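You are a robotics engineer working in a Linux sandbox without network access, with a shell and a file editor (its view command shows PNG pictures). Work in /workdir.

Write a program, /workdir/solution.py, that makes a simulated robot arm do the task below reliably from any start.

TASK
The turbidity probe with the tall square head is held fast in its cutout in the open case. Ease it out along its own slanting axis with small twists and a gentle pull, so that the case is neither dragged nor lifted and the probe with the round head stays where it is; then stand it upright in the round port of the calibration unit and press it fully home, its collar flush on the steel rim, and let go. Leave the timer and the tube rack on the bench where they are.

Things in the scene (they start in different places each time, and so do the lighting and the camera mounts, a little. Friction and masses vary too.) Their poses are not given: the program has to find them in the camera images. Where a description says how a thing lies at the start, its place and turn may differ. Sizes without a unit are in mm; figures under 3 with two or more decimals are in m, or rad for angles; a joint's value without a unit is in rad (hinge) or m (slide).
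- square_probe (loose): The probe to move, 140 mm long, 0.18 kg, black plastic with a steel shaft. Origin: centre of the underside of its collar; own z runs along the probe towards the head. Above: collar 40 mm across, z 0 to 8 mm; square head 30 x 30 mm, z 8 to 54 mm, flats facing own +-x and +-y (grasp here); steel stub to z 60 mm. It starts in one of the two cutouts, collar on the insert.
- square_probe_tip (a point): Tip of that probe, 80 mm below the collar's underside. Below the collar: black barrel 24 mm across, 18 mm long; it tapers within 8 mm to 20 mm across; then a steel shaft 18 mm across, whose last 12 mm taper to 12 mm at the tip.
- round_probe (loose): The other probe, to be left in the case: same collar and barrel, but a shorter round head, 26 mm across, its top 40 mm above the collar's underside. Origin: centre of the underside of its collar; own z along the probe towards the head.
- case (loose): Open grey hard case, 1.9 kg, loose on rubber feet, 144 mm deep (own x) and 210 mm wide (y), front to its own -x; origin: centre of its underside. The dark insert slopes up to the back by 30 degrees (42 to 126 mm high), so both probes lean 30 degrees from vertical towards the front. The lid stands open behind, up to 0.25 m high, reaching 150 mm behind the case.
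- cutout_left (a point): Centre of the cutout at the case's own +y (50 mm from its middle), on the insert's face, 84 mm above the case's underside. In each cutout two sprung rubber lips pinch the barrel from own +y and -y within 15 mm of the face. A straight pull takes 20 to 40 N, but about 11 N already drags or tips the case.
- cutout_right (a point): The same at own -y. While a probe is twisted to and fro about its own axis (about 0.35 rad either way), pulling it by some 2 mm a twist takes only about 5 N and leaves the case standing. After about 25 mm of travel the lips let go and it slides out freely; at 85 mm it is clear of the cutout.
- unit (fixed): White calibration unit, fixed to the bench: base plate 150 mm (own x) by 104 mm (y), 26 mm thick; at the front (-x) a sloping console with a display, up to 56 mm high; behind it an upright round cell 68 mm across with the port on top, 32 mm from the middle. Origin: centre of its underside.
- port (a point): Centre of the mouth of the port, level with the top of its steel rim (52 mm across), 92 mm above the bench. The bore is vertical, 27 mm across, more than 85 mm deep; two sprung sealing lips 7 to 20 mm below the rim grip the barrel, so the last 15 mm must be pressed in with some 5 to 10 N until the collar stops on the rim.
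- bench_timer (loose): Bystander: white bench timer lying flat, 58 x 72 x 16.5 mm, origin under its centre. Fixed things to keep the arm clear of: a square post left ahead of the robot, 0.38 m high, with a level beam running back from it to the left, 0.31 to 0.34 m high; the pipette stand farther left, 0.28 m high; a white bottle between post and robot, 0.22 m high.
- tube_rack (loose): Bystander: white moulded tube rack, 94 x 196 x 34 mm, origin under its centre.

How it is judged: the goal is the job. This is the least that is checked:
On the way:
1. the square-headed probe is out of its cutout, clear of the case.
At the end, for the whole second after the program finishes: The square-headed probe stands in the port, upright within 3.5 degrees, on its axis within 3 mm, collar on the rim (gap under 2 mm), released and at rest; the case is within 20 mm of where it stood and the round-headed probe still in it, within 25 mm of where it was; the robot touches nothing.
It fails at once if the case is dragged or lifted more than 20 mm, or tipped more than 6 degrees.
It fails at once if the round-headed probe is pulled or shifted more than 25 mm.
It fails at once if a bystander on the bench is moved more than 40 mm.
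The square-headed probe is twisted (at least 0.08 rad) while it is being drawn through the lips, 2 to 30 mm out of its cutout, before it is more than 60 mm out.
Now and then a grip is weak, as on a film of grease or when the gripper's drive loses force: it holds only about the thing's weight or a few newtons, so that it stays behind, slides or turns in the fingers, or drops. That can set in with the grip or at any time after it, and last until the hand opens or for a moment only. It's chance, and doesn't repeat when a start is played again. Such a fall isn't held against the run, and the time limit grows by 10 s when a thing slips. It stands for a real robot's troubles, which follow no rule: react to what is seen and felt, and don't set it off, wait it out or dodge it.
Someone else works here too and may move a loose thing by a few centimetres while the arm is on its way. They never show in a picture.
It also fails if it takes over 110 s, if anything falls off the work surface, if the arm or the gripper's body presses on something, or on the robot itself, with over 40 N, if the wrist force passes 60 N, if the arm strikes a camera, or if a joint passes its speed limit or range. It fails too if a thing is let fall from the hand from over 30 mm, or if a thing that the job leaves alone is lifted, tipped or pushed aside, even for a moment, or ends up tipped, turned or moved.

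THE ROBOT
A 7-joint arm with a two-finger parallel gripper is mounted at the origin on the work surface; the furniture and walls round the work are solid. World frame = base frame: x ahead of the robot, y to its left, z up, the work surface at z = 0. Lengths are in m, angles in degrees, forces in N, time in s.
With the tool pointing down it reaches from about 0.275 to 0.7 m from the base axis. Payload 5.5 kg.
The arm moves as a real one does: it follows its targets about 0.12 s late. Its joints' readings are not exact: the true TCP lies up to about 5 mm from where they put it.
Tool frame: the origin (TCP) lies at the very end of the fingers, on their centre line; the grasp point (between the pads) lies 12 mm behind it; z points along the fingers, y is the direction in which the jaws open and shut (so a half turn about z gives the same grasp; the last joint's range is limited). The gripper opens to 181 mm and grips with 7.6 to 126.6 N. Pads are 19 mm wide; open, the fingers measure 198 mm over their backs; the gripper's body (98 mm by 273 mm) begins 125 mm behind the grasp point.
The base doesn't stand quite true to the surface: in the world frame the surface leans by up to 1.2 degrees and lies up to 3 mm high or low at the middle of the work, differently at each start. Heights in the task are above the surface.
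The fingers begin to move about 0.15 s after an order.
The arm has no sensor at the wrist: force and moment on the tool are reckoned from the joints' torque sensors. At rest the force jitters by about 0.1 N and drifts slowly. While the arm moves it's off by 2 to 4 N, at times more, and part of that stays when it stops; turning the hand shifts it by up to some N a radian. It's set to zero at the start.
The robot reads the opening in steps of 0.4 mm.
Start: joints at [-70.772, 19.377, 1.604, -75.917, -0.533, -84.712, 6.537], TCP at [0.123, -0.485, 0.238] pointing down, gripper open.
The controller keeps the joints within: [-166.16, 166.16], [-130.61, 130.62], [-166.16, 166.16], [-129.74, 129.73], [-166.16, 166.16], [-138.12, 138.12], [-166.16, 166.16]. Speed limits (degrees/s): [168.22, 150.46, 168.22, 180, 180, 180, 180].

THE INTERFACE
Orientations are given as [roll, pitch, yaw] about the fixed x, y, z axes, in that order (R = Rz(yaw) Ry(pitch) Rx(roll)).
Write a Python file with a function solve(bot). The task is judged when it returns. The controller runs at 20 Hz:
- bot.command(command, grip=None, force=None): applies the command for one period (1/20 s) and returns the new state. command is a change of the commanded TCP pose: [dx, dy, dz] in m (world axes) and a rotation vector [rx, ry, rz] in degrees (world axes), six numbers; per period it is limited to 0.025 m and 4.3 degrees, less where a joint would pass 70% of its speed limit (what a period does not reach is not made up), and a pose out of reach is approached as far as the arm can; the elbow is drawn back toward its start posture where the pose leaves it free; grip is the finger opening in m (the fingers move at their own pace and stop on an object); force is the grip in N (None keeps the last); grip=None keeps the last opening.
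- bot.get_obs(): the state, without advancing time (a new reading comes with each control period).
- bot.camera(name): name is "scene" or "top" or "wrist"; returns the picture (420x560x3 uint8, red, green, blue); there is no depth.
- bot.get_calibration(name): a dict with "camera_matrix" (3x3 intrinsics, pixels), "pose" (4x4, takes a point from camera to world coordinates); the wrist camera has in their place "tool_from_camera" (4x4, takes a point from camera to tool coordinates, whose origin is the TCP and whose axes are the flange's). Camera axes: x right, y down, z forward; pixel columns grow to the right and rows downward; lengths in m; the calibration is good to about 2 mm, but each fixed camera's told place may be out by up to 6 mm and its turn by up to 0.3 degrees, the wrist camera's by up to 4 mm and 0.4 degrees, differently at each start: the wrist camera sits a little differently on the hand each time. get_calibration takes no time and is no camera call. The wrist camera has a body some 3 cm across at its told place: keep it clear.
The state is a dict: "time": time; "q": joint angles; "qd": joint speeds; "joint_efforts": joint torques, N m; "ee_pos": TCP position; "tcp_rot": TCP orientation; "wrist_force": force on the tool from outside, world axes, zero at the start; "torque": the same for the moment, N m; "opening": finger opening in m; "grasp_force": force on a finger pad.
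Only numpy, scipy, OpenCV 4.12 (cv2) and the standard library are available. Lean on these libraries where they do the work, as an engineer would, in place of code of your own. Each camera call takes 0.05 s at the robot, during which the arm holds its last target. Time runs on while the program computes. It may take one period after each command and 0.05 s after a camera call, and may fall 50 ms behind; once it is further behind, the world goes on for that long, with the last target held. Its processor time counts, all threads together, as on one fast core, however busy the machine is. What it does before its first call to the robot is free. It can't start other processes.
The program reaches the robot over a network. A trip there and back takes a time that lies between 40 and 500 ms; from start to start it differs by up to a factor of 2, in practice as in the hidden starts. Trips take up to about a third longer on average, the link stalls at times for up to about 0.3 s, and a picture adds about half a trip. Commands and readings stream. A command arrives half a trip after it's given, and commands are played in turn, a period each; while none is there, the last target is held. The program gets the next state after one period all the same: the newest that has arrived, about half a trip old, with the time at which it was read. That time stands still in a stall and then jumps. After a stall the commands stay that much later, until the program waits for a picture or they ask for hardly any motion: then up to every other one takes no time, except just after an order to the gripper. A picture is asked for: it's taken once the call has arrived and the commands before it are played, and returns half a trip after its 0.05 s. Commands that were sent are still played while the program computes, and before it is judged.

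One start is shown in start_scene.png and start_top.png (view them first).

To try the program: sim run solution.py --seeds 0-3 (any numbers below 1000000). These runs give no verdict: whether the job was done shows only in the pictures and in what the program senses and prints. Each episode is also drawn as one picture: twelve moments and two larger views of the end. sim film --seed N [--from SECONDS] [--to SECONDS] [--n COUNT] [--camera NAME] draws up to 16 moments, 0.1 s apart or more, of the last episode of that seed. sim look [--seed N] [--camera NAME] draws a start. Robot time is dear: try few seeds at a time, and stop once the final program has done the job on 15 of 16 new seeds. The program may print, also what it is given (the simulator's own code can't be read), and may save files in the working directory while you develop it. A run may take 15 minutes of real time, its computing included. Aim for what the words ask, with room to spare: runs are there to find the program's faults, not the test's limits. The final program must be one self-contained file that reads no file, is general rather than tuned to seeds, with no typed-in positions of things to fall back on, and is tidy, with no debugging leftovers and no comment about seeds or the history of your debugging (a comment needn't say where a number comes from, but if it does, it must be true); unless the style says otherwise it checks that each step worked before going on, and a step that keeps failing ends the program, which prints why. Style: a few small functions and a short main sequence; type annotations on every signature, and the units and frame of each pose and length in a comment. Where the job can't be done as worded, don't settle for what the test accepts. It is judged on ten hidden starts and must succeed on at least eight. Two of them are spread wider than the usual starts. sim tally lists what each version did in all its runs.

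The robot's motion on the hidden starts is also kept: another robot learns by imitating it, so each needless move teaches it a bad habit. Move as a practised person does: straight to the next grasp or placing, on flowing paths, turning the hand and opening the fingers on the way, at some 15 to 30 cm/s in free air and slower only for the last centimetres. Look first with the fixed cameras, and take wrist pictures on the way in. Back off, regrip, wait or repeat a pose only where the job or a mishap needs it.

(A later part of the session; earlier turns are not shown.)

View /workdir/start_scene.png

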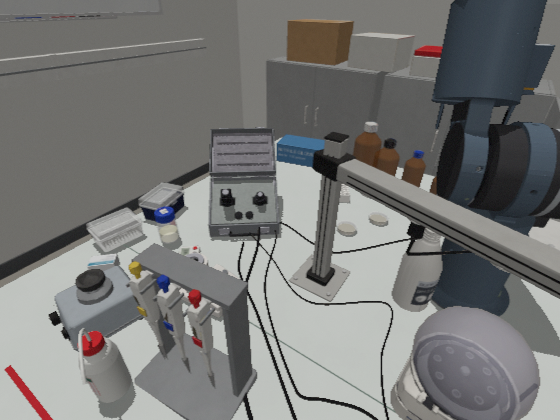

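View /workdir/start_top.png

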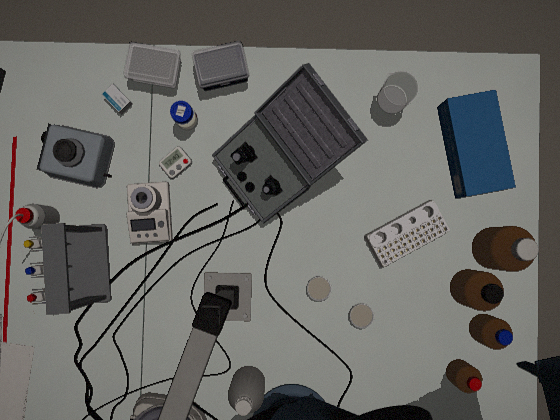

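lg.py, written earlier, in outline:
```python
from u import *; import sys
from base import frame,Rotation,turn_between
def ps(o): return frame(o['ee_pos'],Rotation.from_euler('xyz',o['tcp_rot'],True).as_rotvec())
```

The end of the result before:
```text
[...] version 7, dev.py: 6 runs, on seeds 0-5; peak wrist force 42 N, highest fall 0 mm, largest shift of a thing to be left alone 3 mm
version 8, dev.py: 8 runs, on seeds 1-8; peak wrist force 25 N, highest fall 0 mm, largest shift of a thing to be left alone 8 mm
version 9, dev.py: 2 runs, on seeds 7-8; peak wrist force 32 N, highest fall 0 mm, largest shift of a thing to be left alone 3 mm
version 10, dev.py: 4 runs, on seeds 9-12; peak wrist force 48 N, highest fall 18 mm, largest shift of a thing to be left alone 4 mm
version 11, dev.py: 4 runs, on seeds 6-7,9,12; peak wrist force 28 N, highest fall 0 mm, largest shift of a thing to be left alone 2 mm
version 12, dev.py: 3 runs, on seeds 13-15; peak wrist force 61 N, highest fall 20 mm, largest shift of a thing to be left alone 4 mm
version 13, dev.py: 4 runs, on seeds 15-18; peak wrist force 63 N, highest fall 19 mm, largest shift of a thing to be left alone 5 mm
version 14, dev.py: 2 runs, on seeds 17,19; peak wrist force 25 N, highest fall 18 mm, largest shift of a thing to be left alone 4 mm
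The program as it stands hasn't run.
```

```bash
cd /workdir && sed -n 263,516p solution.py
```

```bash
cd /workdir && cat last.log; cat off.py; python3 - <<'E'
from lg import *
for s in (17,19):
    o0,L,P=load('r%d'%s); t=L[-1][2]['time']; print(t,[ (p[0],round(p[3]['time'],1)) for p in P]); plot(s,t-4,t,'p%d.png'%s)
E
```

```text
    Refines the best row of `starts`. Returns the share of the outline that lies on an edge, and the pose.
    """
    def steps(samples: Array, gap: int) -> Array:
        change = samples[:, gap:] - samples[:, :-gap]
        return change if signed else np.abs(change)

    def misses(change: Array) -> Array:
        trial = values + change
        gaps = ((view.project(apply(pose_of(trial), outline[0])) - edges) * normals).sum(axis=1)
        return np.r_[gaps * seen, 0.5 * trial / spread]

    trials = np.hstack([apply(pose_of(start), outline) for start in starts])
    pixels, _, samples = view.across(trials, np.array([-1.5, 1.5]))
    contrast = steps(samples, 1)[:, 0] * (pixels[:, 1] < view.last_row)
    values = starts[np.tanh(contrast / 0.3).reshape(len(starts), -1).sum(axis=1).argmax()]
    for reach in (3.0, 3.0, 2.0, 1.5):
        offsets = span(reach + 1, 0.25)
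        pixels, normals, samples = view.across(apply(pose_of(values), outline), offsets)
        rise = steps(np.exp(samples), 8)
        weights = np.clip(rise - 0.7 * rise.max(axis=1, keepdims=True), 1e-9, None)
        edges = pixels + normals * (weights @ offsets[4:-4] / weights.sum(axis=1))[:, None]
        in_sight = pixels[:, 1] < view.last_row
        seen = in_sight & (steps(samples, 8).max(axis=1) > 0.04)
        fit = least_squares(misses, np.zeros(len(spread)), loss="soft_l1", f_scale=0.4, x_scale=spread, max_nfev=10)
        values = values + fit.x
    hits = seen & (np.abs(fit.fun[:len(seen)]) < 0.8)
    return hits.sum() / max(in_sight.sum(), 0.7 * len(hits)), pose_of(values)


@dataclass
class Bench:
    """What is known of the bench, world frame."""
    cutout: Array     # pose of the square probe when seated in the case
    side: int         # 1 if that cutout is at the case's own +y, else -1
    port: Array       # centre of the port's mouth
    obstacles: Array  # points on the post and its beam


def find_thing(view: View, name: str, shapes: list[Shape], middle: Array, yaws: Vector, reach: int) -> tuple[Array, int]:
    """Pose of a thing on the bench within `reach` pixels of the point `middle`, and which of the shapes it has."""
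    rough = sorted((find_shape(view, shapes[0], frame(middle), [yaw], reach // 2, 0.5) for yaw in yaws),
                   key=lambda match: -match[0])
    score, pose, index = max(((*find_shape(view, shape, guess, span(0.12, 0.04), 6, 1.0), index)
                              for _, guess in rough[:2] for index, shape in enumerate(shapes)),
                             key=lambda match: match[0])
    if score < 0.68:
        raise Failure(f"the {name} is not in the top picture")
    return pose, index


def survey(view: View) -> Bench:
    """Find the case, the unit and, between the unit and the robot, the post in the top picture."""
    middle = view.point_at(view.matrix[:2, 2], 0)
    case, index = find_thing(view, "case", [case_shape(1), case_shape(-1)], middle, span(1.6, 0.2), 180)
    unit, _ = find_thing(view, "calibration unit", [unit_shape()], middle, span(1.2, 0.15), 180)
    post, _ = find_thing(view, "post", [post_shape()], unit[:3, 3] / 2, [0], 80)
    side = (1, -1)[index]
    return Bench(case @ INSERT @ frame((0, side * CUTOUT_Y, 0)), side,
                 apply(unit, (0, 0, PORT_HEIGHT)), apply(post, post_points()))


def find_cutout(view: View, guess: Array, side: int) -> tuple[Array, bool]:
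    """Pose of the seated square probe in a wrist picture, even if the case was moved, and whether it is exact."""
    seat = INSERT @ frame((0, side * CUTOUT_Y, 0))
    _, case = find_shape(view, case_shape(side), guess @ np.linalg.inv(seat), span(0.3, 0.075), 48, 0.5)
    share, cutout = fit_outline(
        view, pair_outline(side, view.aslant(guess)),
        lambda p: case @ seat @ frame(p[:3], p[3] * INSERT[2, :3] + (*p[4:], 0)),
        (0.01, 0.01, 0.01, 0.1, 0.015, 0.015),
        grid(span(0.0045, 0.0015), span(0.003, 0.0015), span(0.012, 0.006), span(0.06, 0.03), [0], [0]))
    return (cutout, True) if share > 0.75 else (case @ seat, False)


def find_probe(view: View, guess: Array, sideways: float, tilt: float = 0) -> Array | None:
    """Pose of the square probe in a wrist picture, or None.

    It may be off the guess by `sideways` along own y, slid along its axis, and tilted about its head by `tilt`.
    """
    def pose_of(p: Array) -> Array:
        return guess @ frame(p[:3] + (0, 0, 0.035), (0, p[3], 0)) @ frame((0, 0, -0.035), (0, 0, p[4]))

    def search(slides: Vector, tilts: Vector, aslant: bool) -> tuple[float, Array]:
        return fit_outline(view, probe_outline(aslant), pose_of, (0.005, sideways + 0.001, 0.02, tilt + 1e-4, 0.03),
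                           grid(span(0.0075, 0.0015), span(sideways, 0.0015), slides, tilts, [0]))

    share, pose = search(span(0.006, 0.006), [0], view.aslant(guess))
    if share < 0.8:
        share, pose = max((search(np.arange(-0.036, 0.025, 0.006), span(tilt, 0.06), aslant) for aslant in (False, True)),
                          key=lambda fit: fit[0])
    return pose if share > 0.68 else None


def find_loose_probe(view: View, home: Array) -> Array | None:
    """Pose of the square probe left part of the way out of a hole, where it sags, or None; `home` is its seated pose."""
    def pose_of(p: Array) -> Array:
        return home @ frame((*p[:2], SAG_Z), (*p[2:4], 0)) @ frame((0, 0, p[4] - SAG_Z), (0, 0, p[5]))

    starts = grid(span(0.003, 0.003), [0], span(0.14, 0.02), np.arange(-0.6, 0.1, 0.02), np.arange(0, 0.045, 0.007),
                  span(0.2, 0.2))
    possible = -starts[:, 3] < 0.12 + 14 * starts[:, 4]  # it can only sag as far as it stands out
    share, pose = fit_outline(view, probe_outline(aslant=True), pose_of, (0.005, 0.003, 0.15, 0.4, 0.04, 0.2),
                              starts[possible])
    return pose if share > 0.68 else None


def find_port(view: View, guess: Array) -> Array | None:
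    """Centre of the port's mouth, from the arcs of rim and bore that show beyond the held probe."""
    outline = np.hstack([arc(0.052, (0, 0, 0), PORT_YAW, 1.5, 36), arc(0.027, (0, 0, 0), PORT_YAW, 0.8, 16)])
    share, pose = fit_outline(view, outline, lambda p: frame(guess + p), (0.02, 0.02, 0.002),
                              grid(span(0.018, 0.001), span(0.018, 0.001), [0]), signed=False)
    return pose[:3, 3] if share > 0.5 else None


# ---------------------------------------------------------------- motion

def curve(start: Array, goal: Array, via: Sequence[Array] = (), count: int = 24) -> Array:
    """TCP poses along the Bezier curve with control points `via`, turning smoothly on the way."""
    part = np.linspace(0, 1, count)
    poses = np.tile(np.eye(4), (count, 1, 1))
    poses[:, :3, 3] = BPoly(np.array([start[:3, 3], *via, goal[:3, 3]])[:, None], [0, 1])(part)
    turns = np.outer(part ** 2 * (3 - 2 * part), turn_between(start, goal))
    poses[:, :3, :3] = Rotation.from_rotvec(turns).as_matrix() @ start[:3, :3]
    return poses


def timed(poses: Array, speed: float, first: float = 0, last: float = 0) -> list[Array]:
    """Resample TCP poses to one per period; top, first and last speeds in m/s."""
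    turns = Rotation.from_matrix(poses[:, :3, :3])
    gaps = np.maximum(np.linalg.norm(np.diff(poses[:, :3, 3], axis=0), axis=1),
                      speed * (turns[1:] * turns[:-1].inv()).magnitude()) + 1e-7  # turns at up to 1 rad/s
    along = np.r_[0, gaps.cumsum()]
    fine = np.linspace(0, along[-1], 400)
    pace = np.minimum(speed, np.sqrt(np.minimum(first ** 2 + 2 * ACCELERATION * fine,
                                                last ** 2 + 2 * ACCELERATION * fine[::-1])))
    times = np.r_[0, (2 * np.diff(fine) / (pace[1:] + pace[:-1])).cumsum()]
    ticks = np.interp(np.linspace(0, times[-1], int(times[-1] / PERIOD) + 2)[1:], times, fine)
    result = np.tile(np.eye(4), (len(ticks), 1, 1))
    result[:, :3, :3] = Slerp(along, turns)(ticks).as_matrix()
    result[:, :3, 3] = make_interp_spline(along, poses[:, :3, 3], k=1)(ticks)
    return list(result)


def unit_length(vectors: Array) -> Array:
    """Vectors (..., 3) scaled to length 1."""
    return vectors / np.linalg.norm(vectors, axis=-1, keepdims=True)


def motor_axes(wrists: Array, pointing: Array) -> Array:
    """Direction of joint 6 for wrist centres and tool z axes (n, 3), world frame, with the elbow up."""
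    axes = np.zeros_like(wrists)
    for _ in range(3):
        way = wrists + FOREARM_OFFSET * axes - SHOULDER
        length = np.linalg.norm(way, axis=1, keepdims=True)
        cosine = np.clip((length ** 2 + FOREARM ** 2 - UPPER_ARM ** 2) / (2 * length * FOREARM), -1, 1)
        up = unit_length(np.cross(way, np.cross((0, 0, 1), way)))
        axes = unit_length(np.cross(cosine * way / length - np.sqrt(1 - cosine ** 2) * up, pointing))
    return axes


def slack(poses: Sequence[Array], obstacles: Array) -> float:
    """Least room that TCP poses leave: hand and wrist motor beyond the margin to the obstacles, and arm's reach."""
    def gap(outside: Array) -> float:
        return (np.linalg.norm(outside.clip(0), axis=-1) + outside.max(axis=-1).clip(None, 0)).min()

    local = np.array([within(pose, obstacles) for pose in poses])
    hand = gap(np.abs(local[..., None, :] - HAND_BOXES[:, 0]) - HAND_BOXES[:, 1])
    wrists = np.array([apply(pose, WRIST) for pose in poses])
    axes = motor_axes(wrists, np.array(poses)[:, :3, 2])[:, None]
    apart = obstacles - wrists[:, None] - axes * MOTOR_LENGTH / 2
    motor = gap(np.stack([np.abs((apart * axes).sum(axis=-1)) - MOTOR_LENGTH / 2,
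                          np.linalg.norm(np.cross(apart, axes), axis=-1) - MOTOR_RADIUS], axis=-1))
    reach = np.linalg.norm(wrists - SHOULDER, axis=1)
    return min(hand - MARGIN, motor - MARGIN, reach.min() - WRIST_REACH[0], WRIST_REACH[1] - reach.max())


class Arm:
    """The robot, with its newest state and the TCP pose last commanded."""

    def __init__(self, bot: Any) -> None:
        self.bot = bot
        self.state = bot.get_obs()
        self.target = self.pose
        self.mount = np.array(bot.get_calibration("wrist")["tool_from_camera"])  # camera pose, tool frame
        self.zero = np.zeros(3)  # force reading without contact, world axes
        self.squeeze = GRIP_FORCE
        self.holding = False

    @property
    def pose(self) -> Array:
        """Measured TCP pose."""
        return frame(self.state["ee_pos"], Rotation.from_euler("xyz", self.state["tcp_rot"], True).as_rotvec())

    @property
    def force(self) -> Array:
        """Contact force on the tool, world axes."""
        return self.state["wrist_force"] - self.zero

    @property
    def firm(self) -> bool:
        """Whether the fingers press on something as wide as the head, about as hard as ordered."""
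        return abs(self.state["opening"] - HEAD_WIDTH) < 0.003 and self.state["grasp_force"] > 0.7 * self.squeeze

    def stray(self, axis: Array, point: Array) -> Array:
        """How far a tool-frame point is off a pose's z axis, counting what contact holds back; that pose's axes."""
        return within(axis, apply(self.pose, point) - self.force / STIFFNESS) * (1, 1, 0)

    def step(self, target: Array, grip: float | None = None) -> None:
        """Command a TCP pose, and perhaps a finger opening, for one period."""
        change = np.r_[target[:3, 3] - self.target[:3, 3], np.degrees(turn_between(self.target, target))]
        self.state = self.bot.command(change, grip=grip, force=self.squeeze)
        self.target = target
        if self.holding and self.state["opening"] < HEAD_WIDTH - 0.005:
            self.holding = False
            raise Slipped("the probe slid out of the fingers")

    def hold(self, seconds: float, grip: float | None = None) -> None:
        """Stand still."""
        for _ in range(round(seconds / PERIOD)):
            self.step(self.target, grip)

    def follow(self, poses: list[Array], grip: float | None = None, axis: Array | None = None,
               limit: float = 25.0) -> bool:
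        """Run through TCP poses, steering onto the z axis of `axis` if given; False if the force passes `limit`."""
        shift = np.zeros(3)
        for pose in poses:
            if axis is not None:
                shift -= 0.07 * axis[:3, :3] @ self.stray(axis, np.zeros(3))
            self.step(frame(shift) @ pose, grip)
            if np.linalg.norm(self.force) > limit:
                return False
        return True

    def move(self, goal: Array, speed: float, via: Sequence[Array] = (), grip: float | None = None) -> None:
        """Move through free air to a TCP pose."""
        if not self.follow(timed(curve(self.target, goal, via), speed), grip):
            raise Failure("the hand ran into something")

    def look(self, camera: str = "wrist", settle: bool = False) -> View:
        """Take a picture. With `settle`, a first call lets the queued commands play and the arm come to rest."""
        if settle:
            self.bot.camera(camera)
        grey = cv2.cvtColor(self.bot.camera(camera), cv2.COLOR_RGB2GRAY)
        self.state = self.bot.get_obs()
        if settle and np.linalg.norm(self.state["ee_pos"] - self.target[:3, 3]) > 0.006:
            self.target = self.pose  # the controller does not make up what it could not reach
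        told = self.bot.get_calibration(camera)
        image, matrix = np.log(grey.astype(np.float32) + 20), np.array(told["camera_matrix"])
        if camera != "wrist":
            return View(image, matrix, np.array(told["pose"]))
        return View(image, matrix, self.pose @ self.mount, View(image, matrix, self.mount).project(BODY_EDGE)[1] - 4)


# ---------------------------------------------------------------- the steps of the job
```

```text
seed 19: ran (19.87 s, 1.27 s of it while the program computed)
  peaks (forces smoothed over 0.04 s; joint_speed as a share of its limit): {'wrist_N': 24.72, 'joint_speed': 0.4}
  printed:
    INJECT w10
      t=0.9 fit40 1.00 [-1.   0.2 -0.4]
      t=4.8 fit84 0.99 [552.2  65.4  84.2]
      t=6.4 fit46 1.00 [550.1  66.4  83.6]
    Taking hold again: the grip has lost its force.
      t=15.0 fit46 0.96 [542.5  75.1  95.6]
      t=16.6 fit46 0.96 [541.9  74.7  93.6]
    Stopped: the hand ran into something.
    LOG 925514
seed 19 drawn, picture: /workdir/pics/film_54_19.png
1 run
from lg import *
exec(open('solution.py').read())
import time
class Fake:
    def __init__(s,seed): s.o0,s.L,s.P=load('r%d'%seed); s.i=0; s.o=s.o0
    def get_obs(s): return s.o
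    def get_calibration(s,n): return [p[2] for p in s.P if p[0]==n][0]
    def camera(s,n): s.o=s.P[s.i][3]; return s.P[s.i][1]
def lk(arm,i): arm.bot.i=i; return arm.look(arm.bot.P[i][0])
_fo=fit_outline
def fit_outline(*a,**k):
    t=time.time(); r=_fo(*a,**k); print('   fit %.2f %.0fms'%(r[0],1e3*(time.time()-t)),r[1][:3,3]); return r
def tv(D,c='top'): return View(np.log(cv2.cvtColor(D[c],cv2.COLOR_RGB2GRAY).astype('f4')+20),D[c+'_cal']['camera_matrix'],D[c+'_cal']['pose'])
23.0833 [('top', 0.3), ('wrist', 0.9), ('wrist', 4.5), ('wrist', 5.9), ('wrist', 6.3), ('wrist', 16.1), ('wrist', 18.8), ('wrist', 19.2), ('wrist', 21.4), ('wrist', 21.7), ('top', 23.5), ('scene', 23.8)]
17.8583 [('top', 0.3), ('wrist', 0.9), ('wrist', 4.8), ('wrist', 6.1), ('wrist', 6.4), ('wrist', 13.8), ('wrist', 14.1), ('wrist', 16.2), ('wrist', 16.6), ('top', 18.2), ('scene', 18.5)]
```

View /workdir/p19.png

View /workdir/p17.png

View /workdir/pics/film_54_19.png

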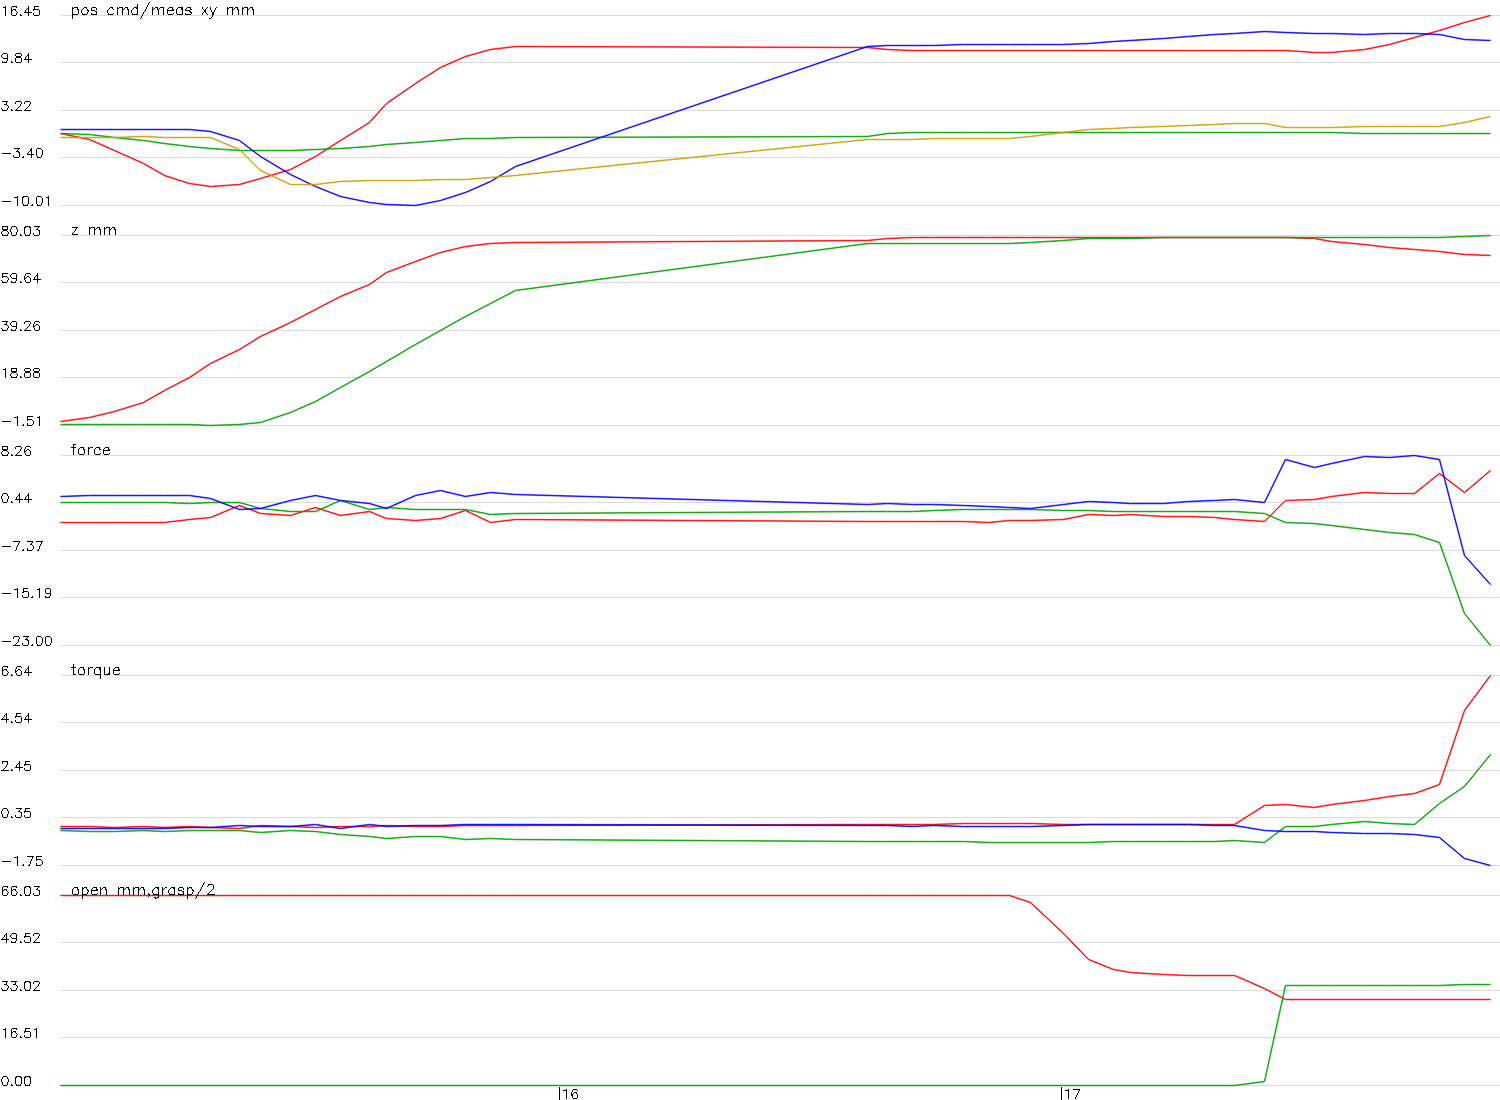

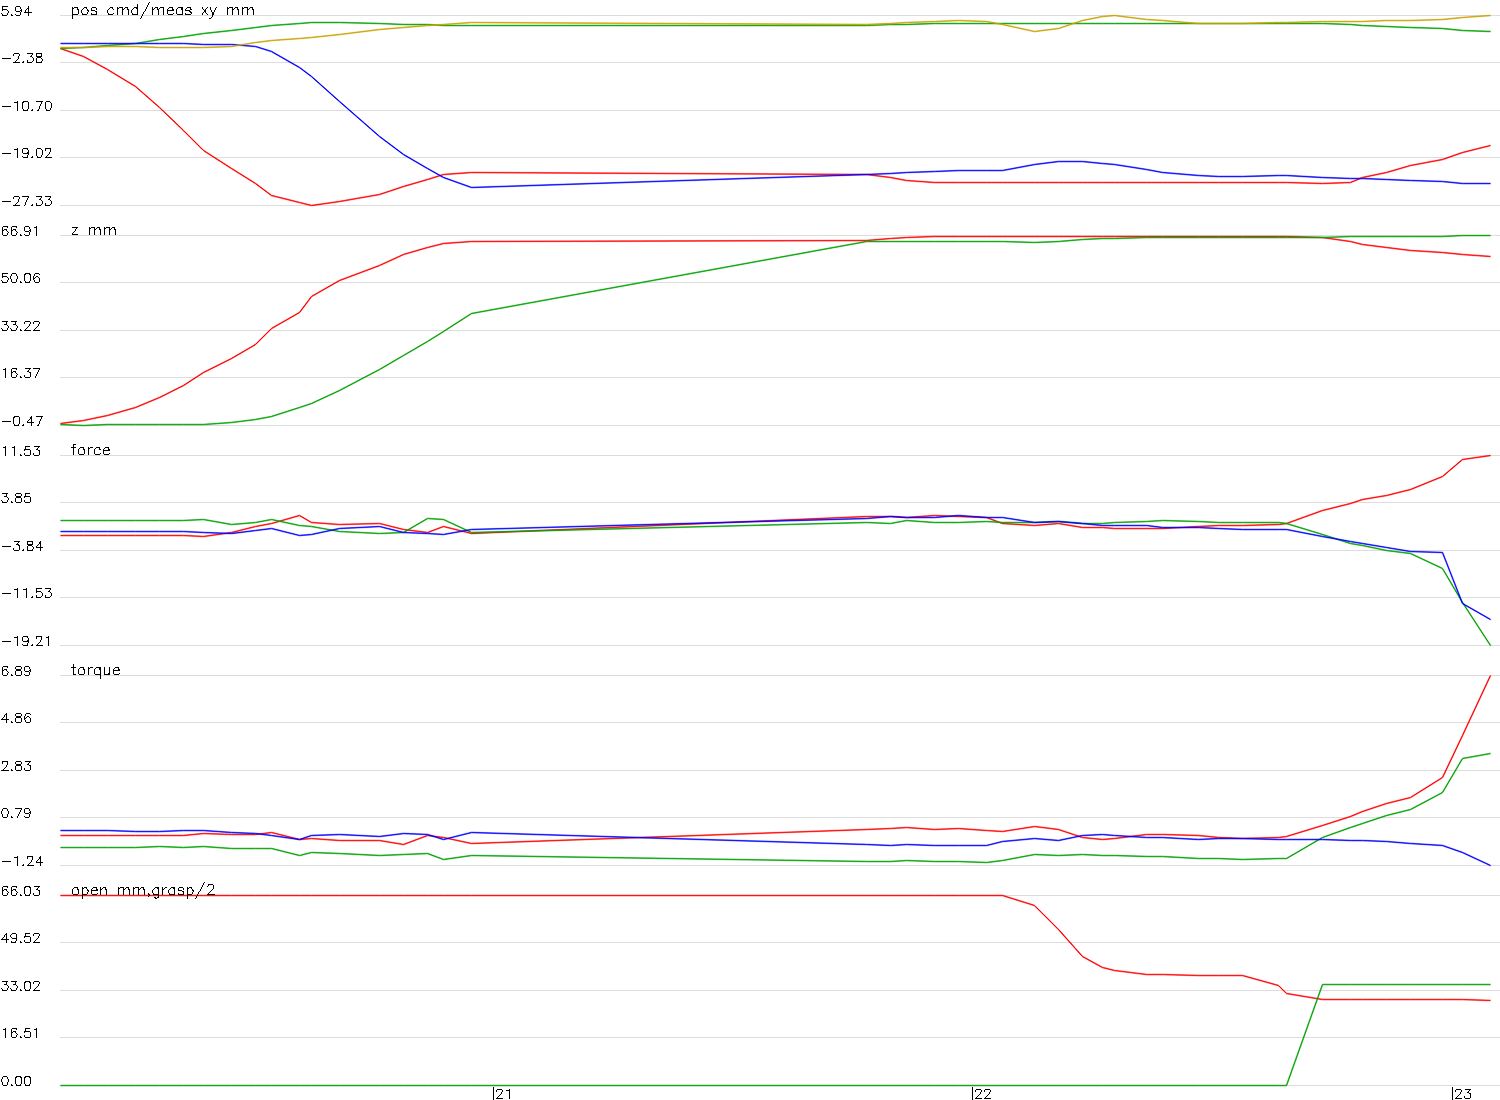

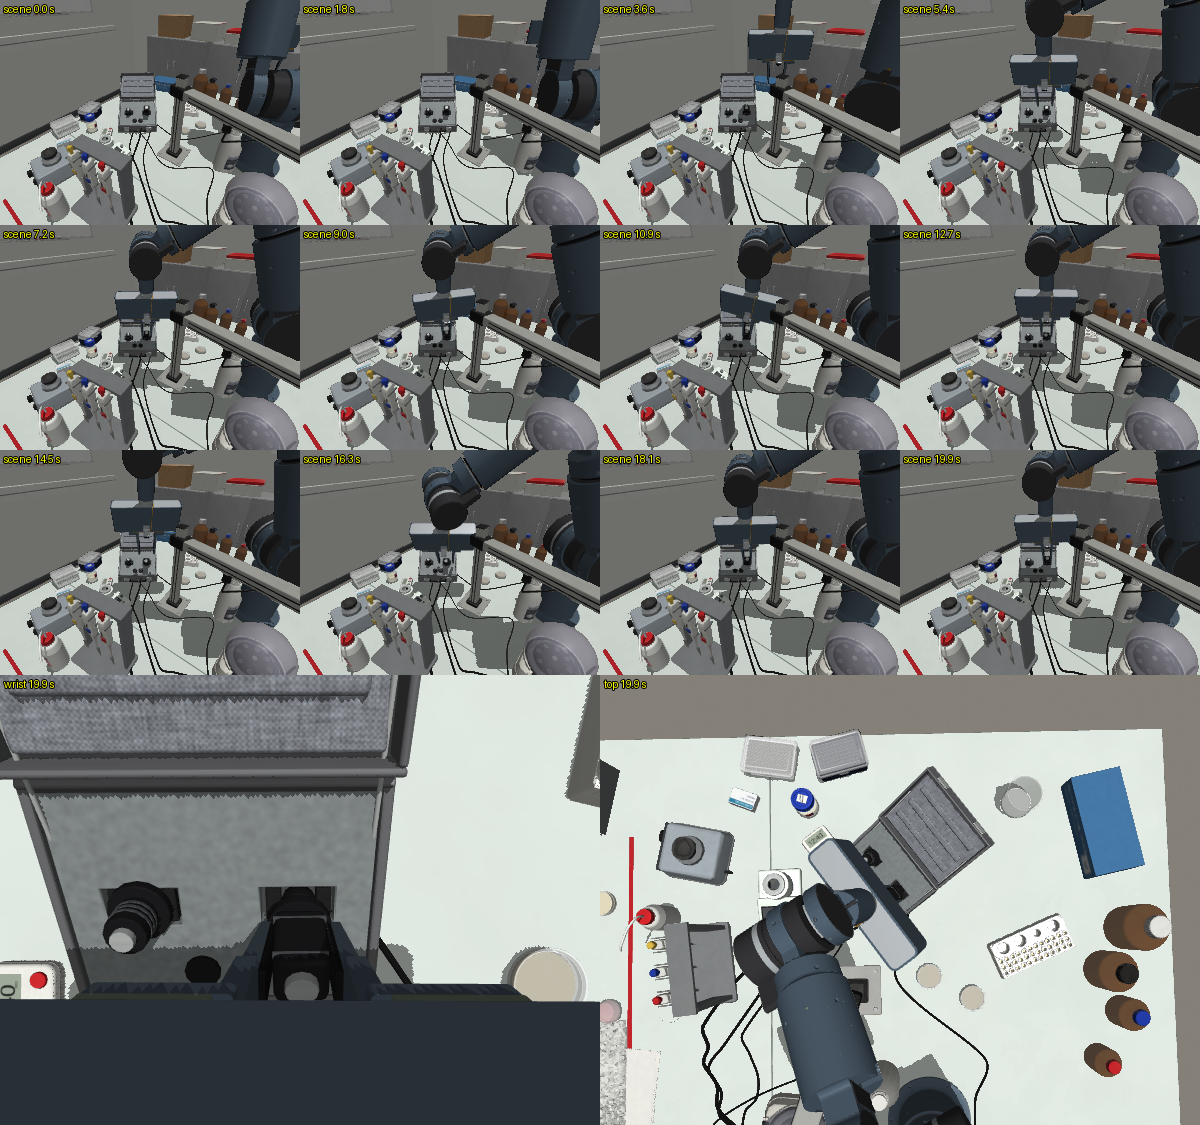

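```bash
cd /workdir && python3 - <<'E'
from lg import *
np.set_printoptions(precision=1,suppress=True,linewidth=200)
for s in (17,19):
    o0,L,P=load('r%d'%s)
    print('seated q',P[4][3]['q'])
    for c,g,o in L[-14:]: print('%.2f'%o['time'],c[:3]*1e3,c[3:],np.array(o['q']),np.array(o['qd']),np.array(o['wrist_force']),np.array(o['torque']))
    print(P[-1][3]['q'],P[-1][3]['wrist_force'],P[-1][3]['torque'])
E
```

```text
seated q [  14.4   20.8    9.2 -112.2  -40.1  -43.5   96.4]
22.40 [0. 0. 0.] [0. 0. 0.] [  51.1   26.1  -24.9 -117.3  -40.1  -31.2  107.3] [ 1.4  1.  -0.2 -0.   0.   0.5  0. ] [-1.  -0.4 -0.1] [0.6 0.6 0.1]
22.48 [0. 0. 0.] [0. 0. 0.] [  51.2   26.2  -25.  -117.3  -40.1  -31.1  107.3] [ 1.2  0.7 -0.6 -0.  -0.1  0.3 -0. ] [-0.6 -0.5  0.1] [0.7 0.7 0.2]
22.52 [0. 0. 0.] [0. 0. 0.] [  51.3   26.2  -25.  -117.3  -40.1  -31.1  107.3] [ 1.1  0.5 -0.9  0.  -0.1  0.3 -0. ] [-0.5 -0.3  0.4] [0.6 0.8 0.1]
22.57 [0. 0. 0.] [0. 0. 0.] [  51.3   26.3  -25.  -117.3  -40.1  -31.1  107.3] [ 1.   0.5 -1.   0.   0.1  0.2  0. ] [-0.5 -0.4  0.5] [0.6 0.8 0.1]
22.64 [0. 0. 0.] [0. 0. 0.] [  51.4   26.3  -25.1 -117.3  -40.1  -31.1  107.3] [ 0.8  0.3 -0.9  0.1  0.2  0.3  0. ] [-0.4 -0.5  0.6] [0.6 0.8 0.1]
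22.66 [0. 0. 0.] [0. 0. 0.] [  51.4   26.3  -25.1 -117.3  -40.1  -31.1  107.3] [ 0.8  0.4 -0.9 -0.1  1.5  0.4  0.1] [-0.2 -0.4  0.7] [0.6 0.8 0.1]
22.73 [-0.3  0.3  0.4] [ 0.1  0.1 -0. ] [  51.5   26.3  -25.2 -117.3  -40.   -31.   107.2] [ 0.7  0.4 -0.8 -0.   1.2  0.6 -1.8] [ 2.1 -0.2  2.6] [ 0.3 -0.2  0.3]
22.79 [-0.2  0.3  1.3] [ 0.5  0.6 -0. ] [  51.5   26.3  -25.2 -117.3  -39.9  -31.   107.2] [ 0.6  0.4 -0.8 -0.   1.2  0.4 -0.9] [3.5 0.3 3.9] [ 0.2 -0.7  0.5]
22.82 [ 0.2 -0.   1.4] [ 0.7  0.9 -0. ] [  51.5   26.4  -25.3 -117.3  -39.9  -31.   107.1] [ 0.7  0.4 -0.8  0.   1.1  0.5 -1. ] [4.1 0.4 4.4] [ 0.2 -1.   0.6]
22.87 [ 0.5 -0.2  1.3] [ 0.8  1.  -0. ] [  51.5   26.4  -25.3 -117.3  -39.8  -31.   107.1] [ 0.7  0.4 -0.7 -0.   1.2  0.4 -1. ] [4.9 0.7 5.3] [ 0.2 -1.4  0.8]
22.92 [ 0.6 -0.3  1.3] [ 0.8  1.  -0. ] [  51.6   26.4  -25.3 -117.3  -39.8  -31.   107. ] [ 0.7  0.4 -0.7  0.1  0.8  0.4 -0.6] [5.6 0.6 6.2] [ 0.2 -1.8  1. ]
22.98 [ 0.6 -0.3  1.2] [ 0.8  1.  -0. ] [  51.6   26.4  -25.4 -117.3  -39.7  -31.   106.9] [-0.1 -0.  -0.1  0.2  2.5  0.1 -4.3] [8.6 1.  7.5] [ 0.2 -2.8  1.4]
23.02 [ 0.7 -0.4  1.2] [ 0.8  1.  -0. ] [  51.6   26.4  -25.4 -117.3  -39.5  -31.   106.5] [ -3.7  -0.6   1.    2.2   9.1   0.2 -17.3] [11.7  5.5 16.1] [ 0.2 -4.9  2.5]
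23.08 [ 0.7 -0.4  1.2] [ 0.8  1.  -0. ] [  50.9   26.2  -25.  -116.9  -38.5  -31.3  104.9] [-19.7  -6.9  14.4  11.9  23.9 -12.4 -38.3] [16.1 10.8 18.9] [ 1.5 -6.6  4. ]
[  36.6   22.2  -14.7 -109.   -25.4  -40.    85.8] [ 9.1  1.6 -0.5] [ 1.1 -1.8  1.3]
seated q [ 16.   23.   10.8 -99.6 -21.5 -56.   90.5]
17.21 [0. 0. 0.] [0. 0. 0.] [ 43.3  30.4 -10.2 -97.9 -25.5 -55.8 106.3] [-0.   0.1 -0.6 -0.  -0.   0.1 -1.7] [-0.2  2.1 -0.8] [0.6 0.4 0. ]
17.26 [0. 0. 0.] [0. 0. 0.] [ 43.3  30.4 -10.2 -97.9 -25.5 -55.8 106.3] [-0.1  0.1 -0.5  0.1  0.   0.  -0.6] [-0.1  2.  -0.9] [ 0.6  0.4 -0. ]
17.31 [0. 0. 0.] [0. 0. 0.] [ 43.3  30.4 -10.2 -97.9 -25.5 -55.8 106.3] [-0.1  0.1 -0.5  0.   0.   0.2 -0.5] [-0.2  2.  -1.2] [0.6 0.4 0. ]
17.35 [0. 0. 0.] [0. 0. 0.] [ 43.3  30.4 -10.3 -97.9 -25.5 -55.8 106.2] [-0.   0.2 -0.5 -0.   0.   0.  -0.6] [-0.3  2.3 -1.5] [0.6 0.4 0. ]
17.41 [0. 0. 0.] [0. 0. 0.] [ 43.3  30.4 -10.3 -97.9 -25.5 -55.8 106.2] [ 0.4  0.2 -0.4  0.2 -0.3  1.5 -0.4] [-0.4  2.8 -1. ] [ 1.1 -0.2  0.4]
17.45 [0. 0. 0.] [0. 0. 0.] [ 43.3  30.4 -10.3 -97.9 -25.5 -55.7 106.2] [ 0.6  0.3 -0.5 -0.2  0.2  0.6 -0.7] [ 3.9 -0.2 -7.2] [ 0.6 -0.6  0.5]
17.51 [-0.2  0.3  0.4] [0.1 0.  0. ] [ 43.4  30.5 -10.3 -97.9 -25.5 -55.7 106.2] [ 0.8  0.3 -0.6  0.1 -0.   0.  -0.4] [ 3.9  0.1 -5.8] [ 0.5 -0.5  0.5]
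17.54 [-0.2  0.4  1.2] [0.8 0.5 0.2] [ 43.4  30.5 -10.4 -97.9 -25.5 -55.7 106.1] [ 0.8  0.3 -0.6  0.  -0.  -0.  -0.4] [ 4.6 -0.3 -6.2] [ 0.5 -0.7  0.5]
17.61 [ 0.1 -0.1  1.4] [1.5 0.9 0.4] [ 43.4  30.5 -10.4 -97.9 -25.5 -55.7 106.1] [ 0.6  0.2 -0.5  0.1  0.1  0.  -0.3] [ 5.7 -0.7 -7.3] [ 0.5 -0.9  0.6]
17.66 [ 0.3 -0.4  1.3] [1.7 1.  0.5] [ 43.5  30.5 -10.4 -97.9 -25.5 -55.7 106.1] [ 0.5  0.3 -0.4 -0.  -0.   0.  -0.3] [ 5.9 -0.3 -7.2] [ 0.6 -1.   0.7]
17.71 [ 0.4 -0.5  1.2] [1.7 1.1 0.5] [ 43.5  30.5 -10.5 -97.9 -25.5 -55.7 106.1] [ 0.3  0.1 -0.3 -0.1  0.  -0.  -0.6] [ 6.3  0.1 -7.5] [ 0.7 -1.   0.7]
17.76 [ 0.4 -0.6  1.2] [1.8 1.1 0.5] [ 43.5  30.5 -10.5 -97.9 -25.5 -55.7 106. ] [-0.1  0.1 -0.1  0.1  2.2  0.  -5.8] [ 9.1 -1.6 -5.9] [ 0.2 -1.9  1. ]
17.81 [ 0.5 -0.7  1.1] [1.8 1.1 0.5] [ 43.4  30.5 -10.4 -97.8 -25.2 -55.7 105.3] [ -6.3  -1.5   0.6   0.8   9.3   1.1 -21.9] [14.1 10.8  8.8] [ 1.4 -4.7  2.6]
17.86 [ 0.5 -0.7  1.1] [1.8 1.1 0.5] [ 42.7  30.3 -10.3 -97.7 -24.5 -55.6 103.8] [-19.8  -7.1   6.    5.8  19.7  -0.  -38.1] [19.6 11.9 14.4] [ 1.2 -6.7  3.2]
[ 28.1  26.4  -4.5 -93.2 -12.7 -58.3  84.3] [ 5.8  4.5 -7.2] [ 1.5 -1.1  0.4]
```

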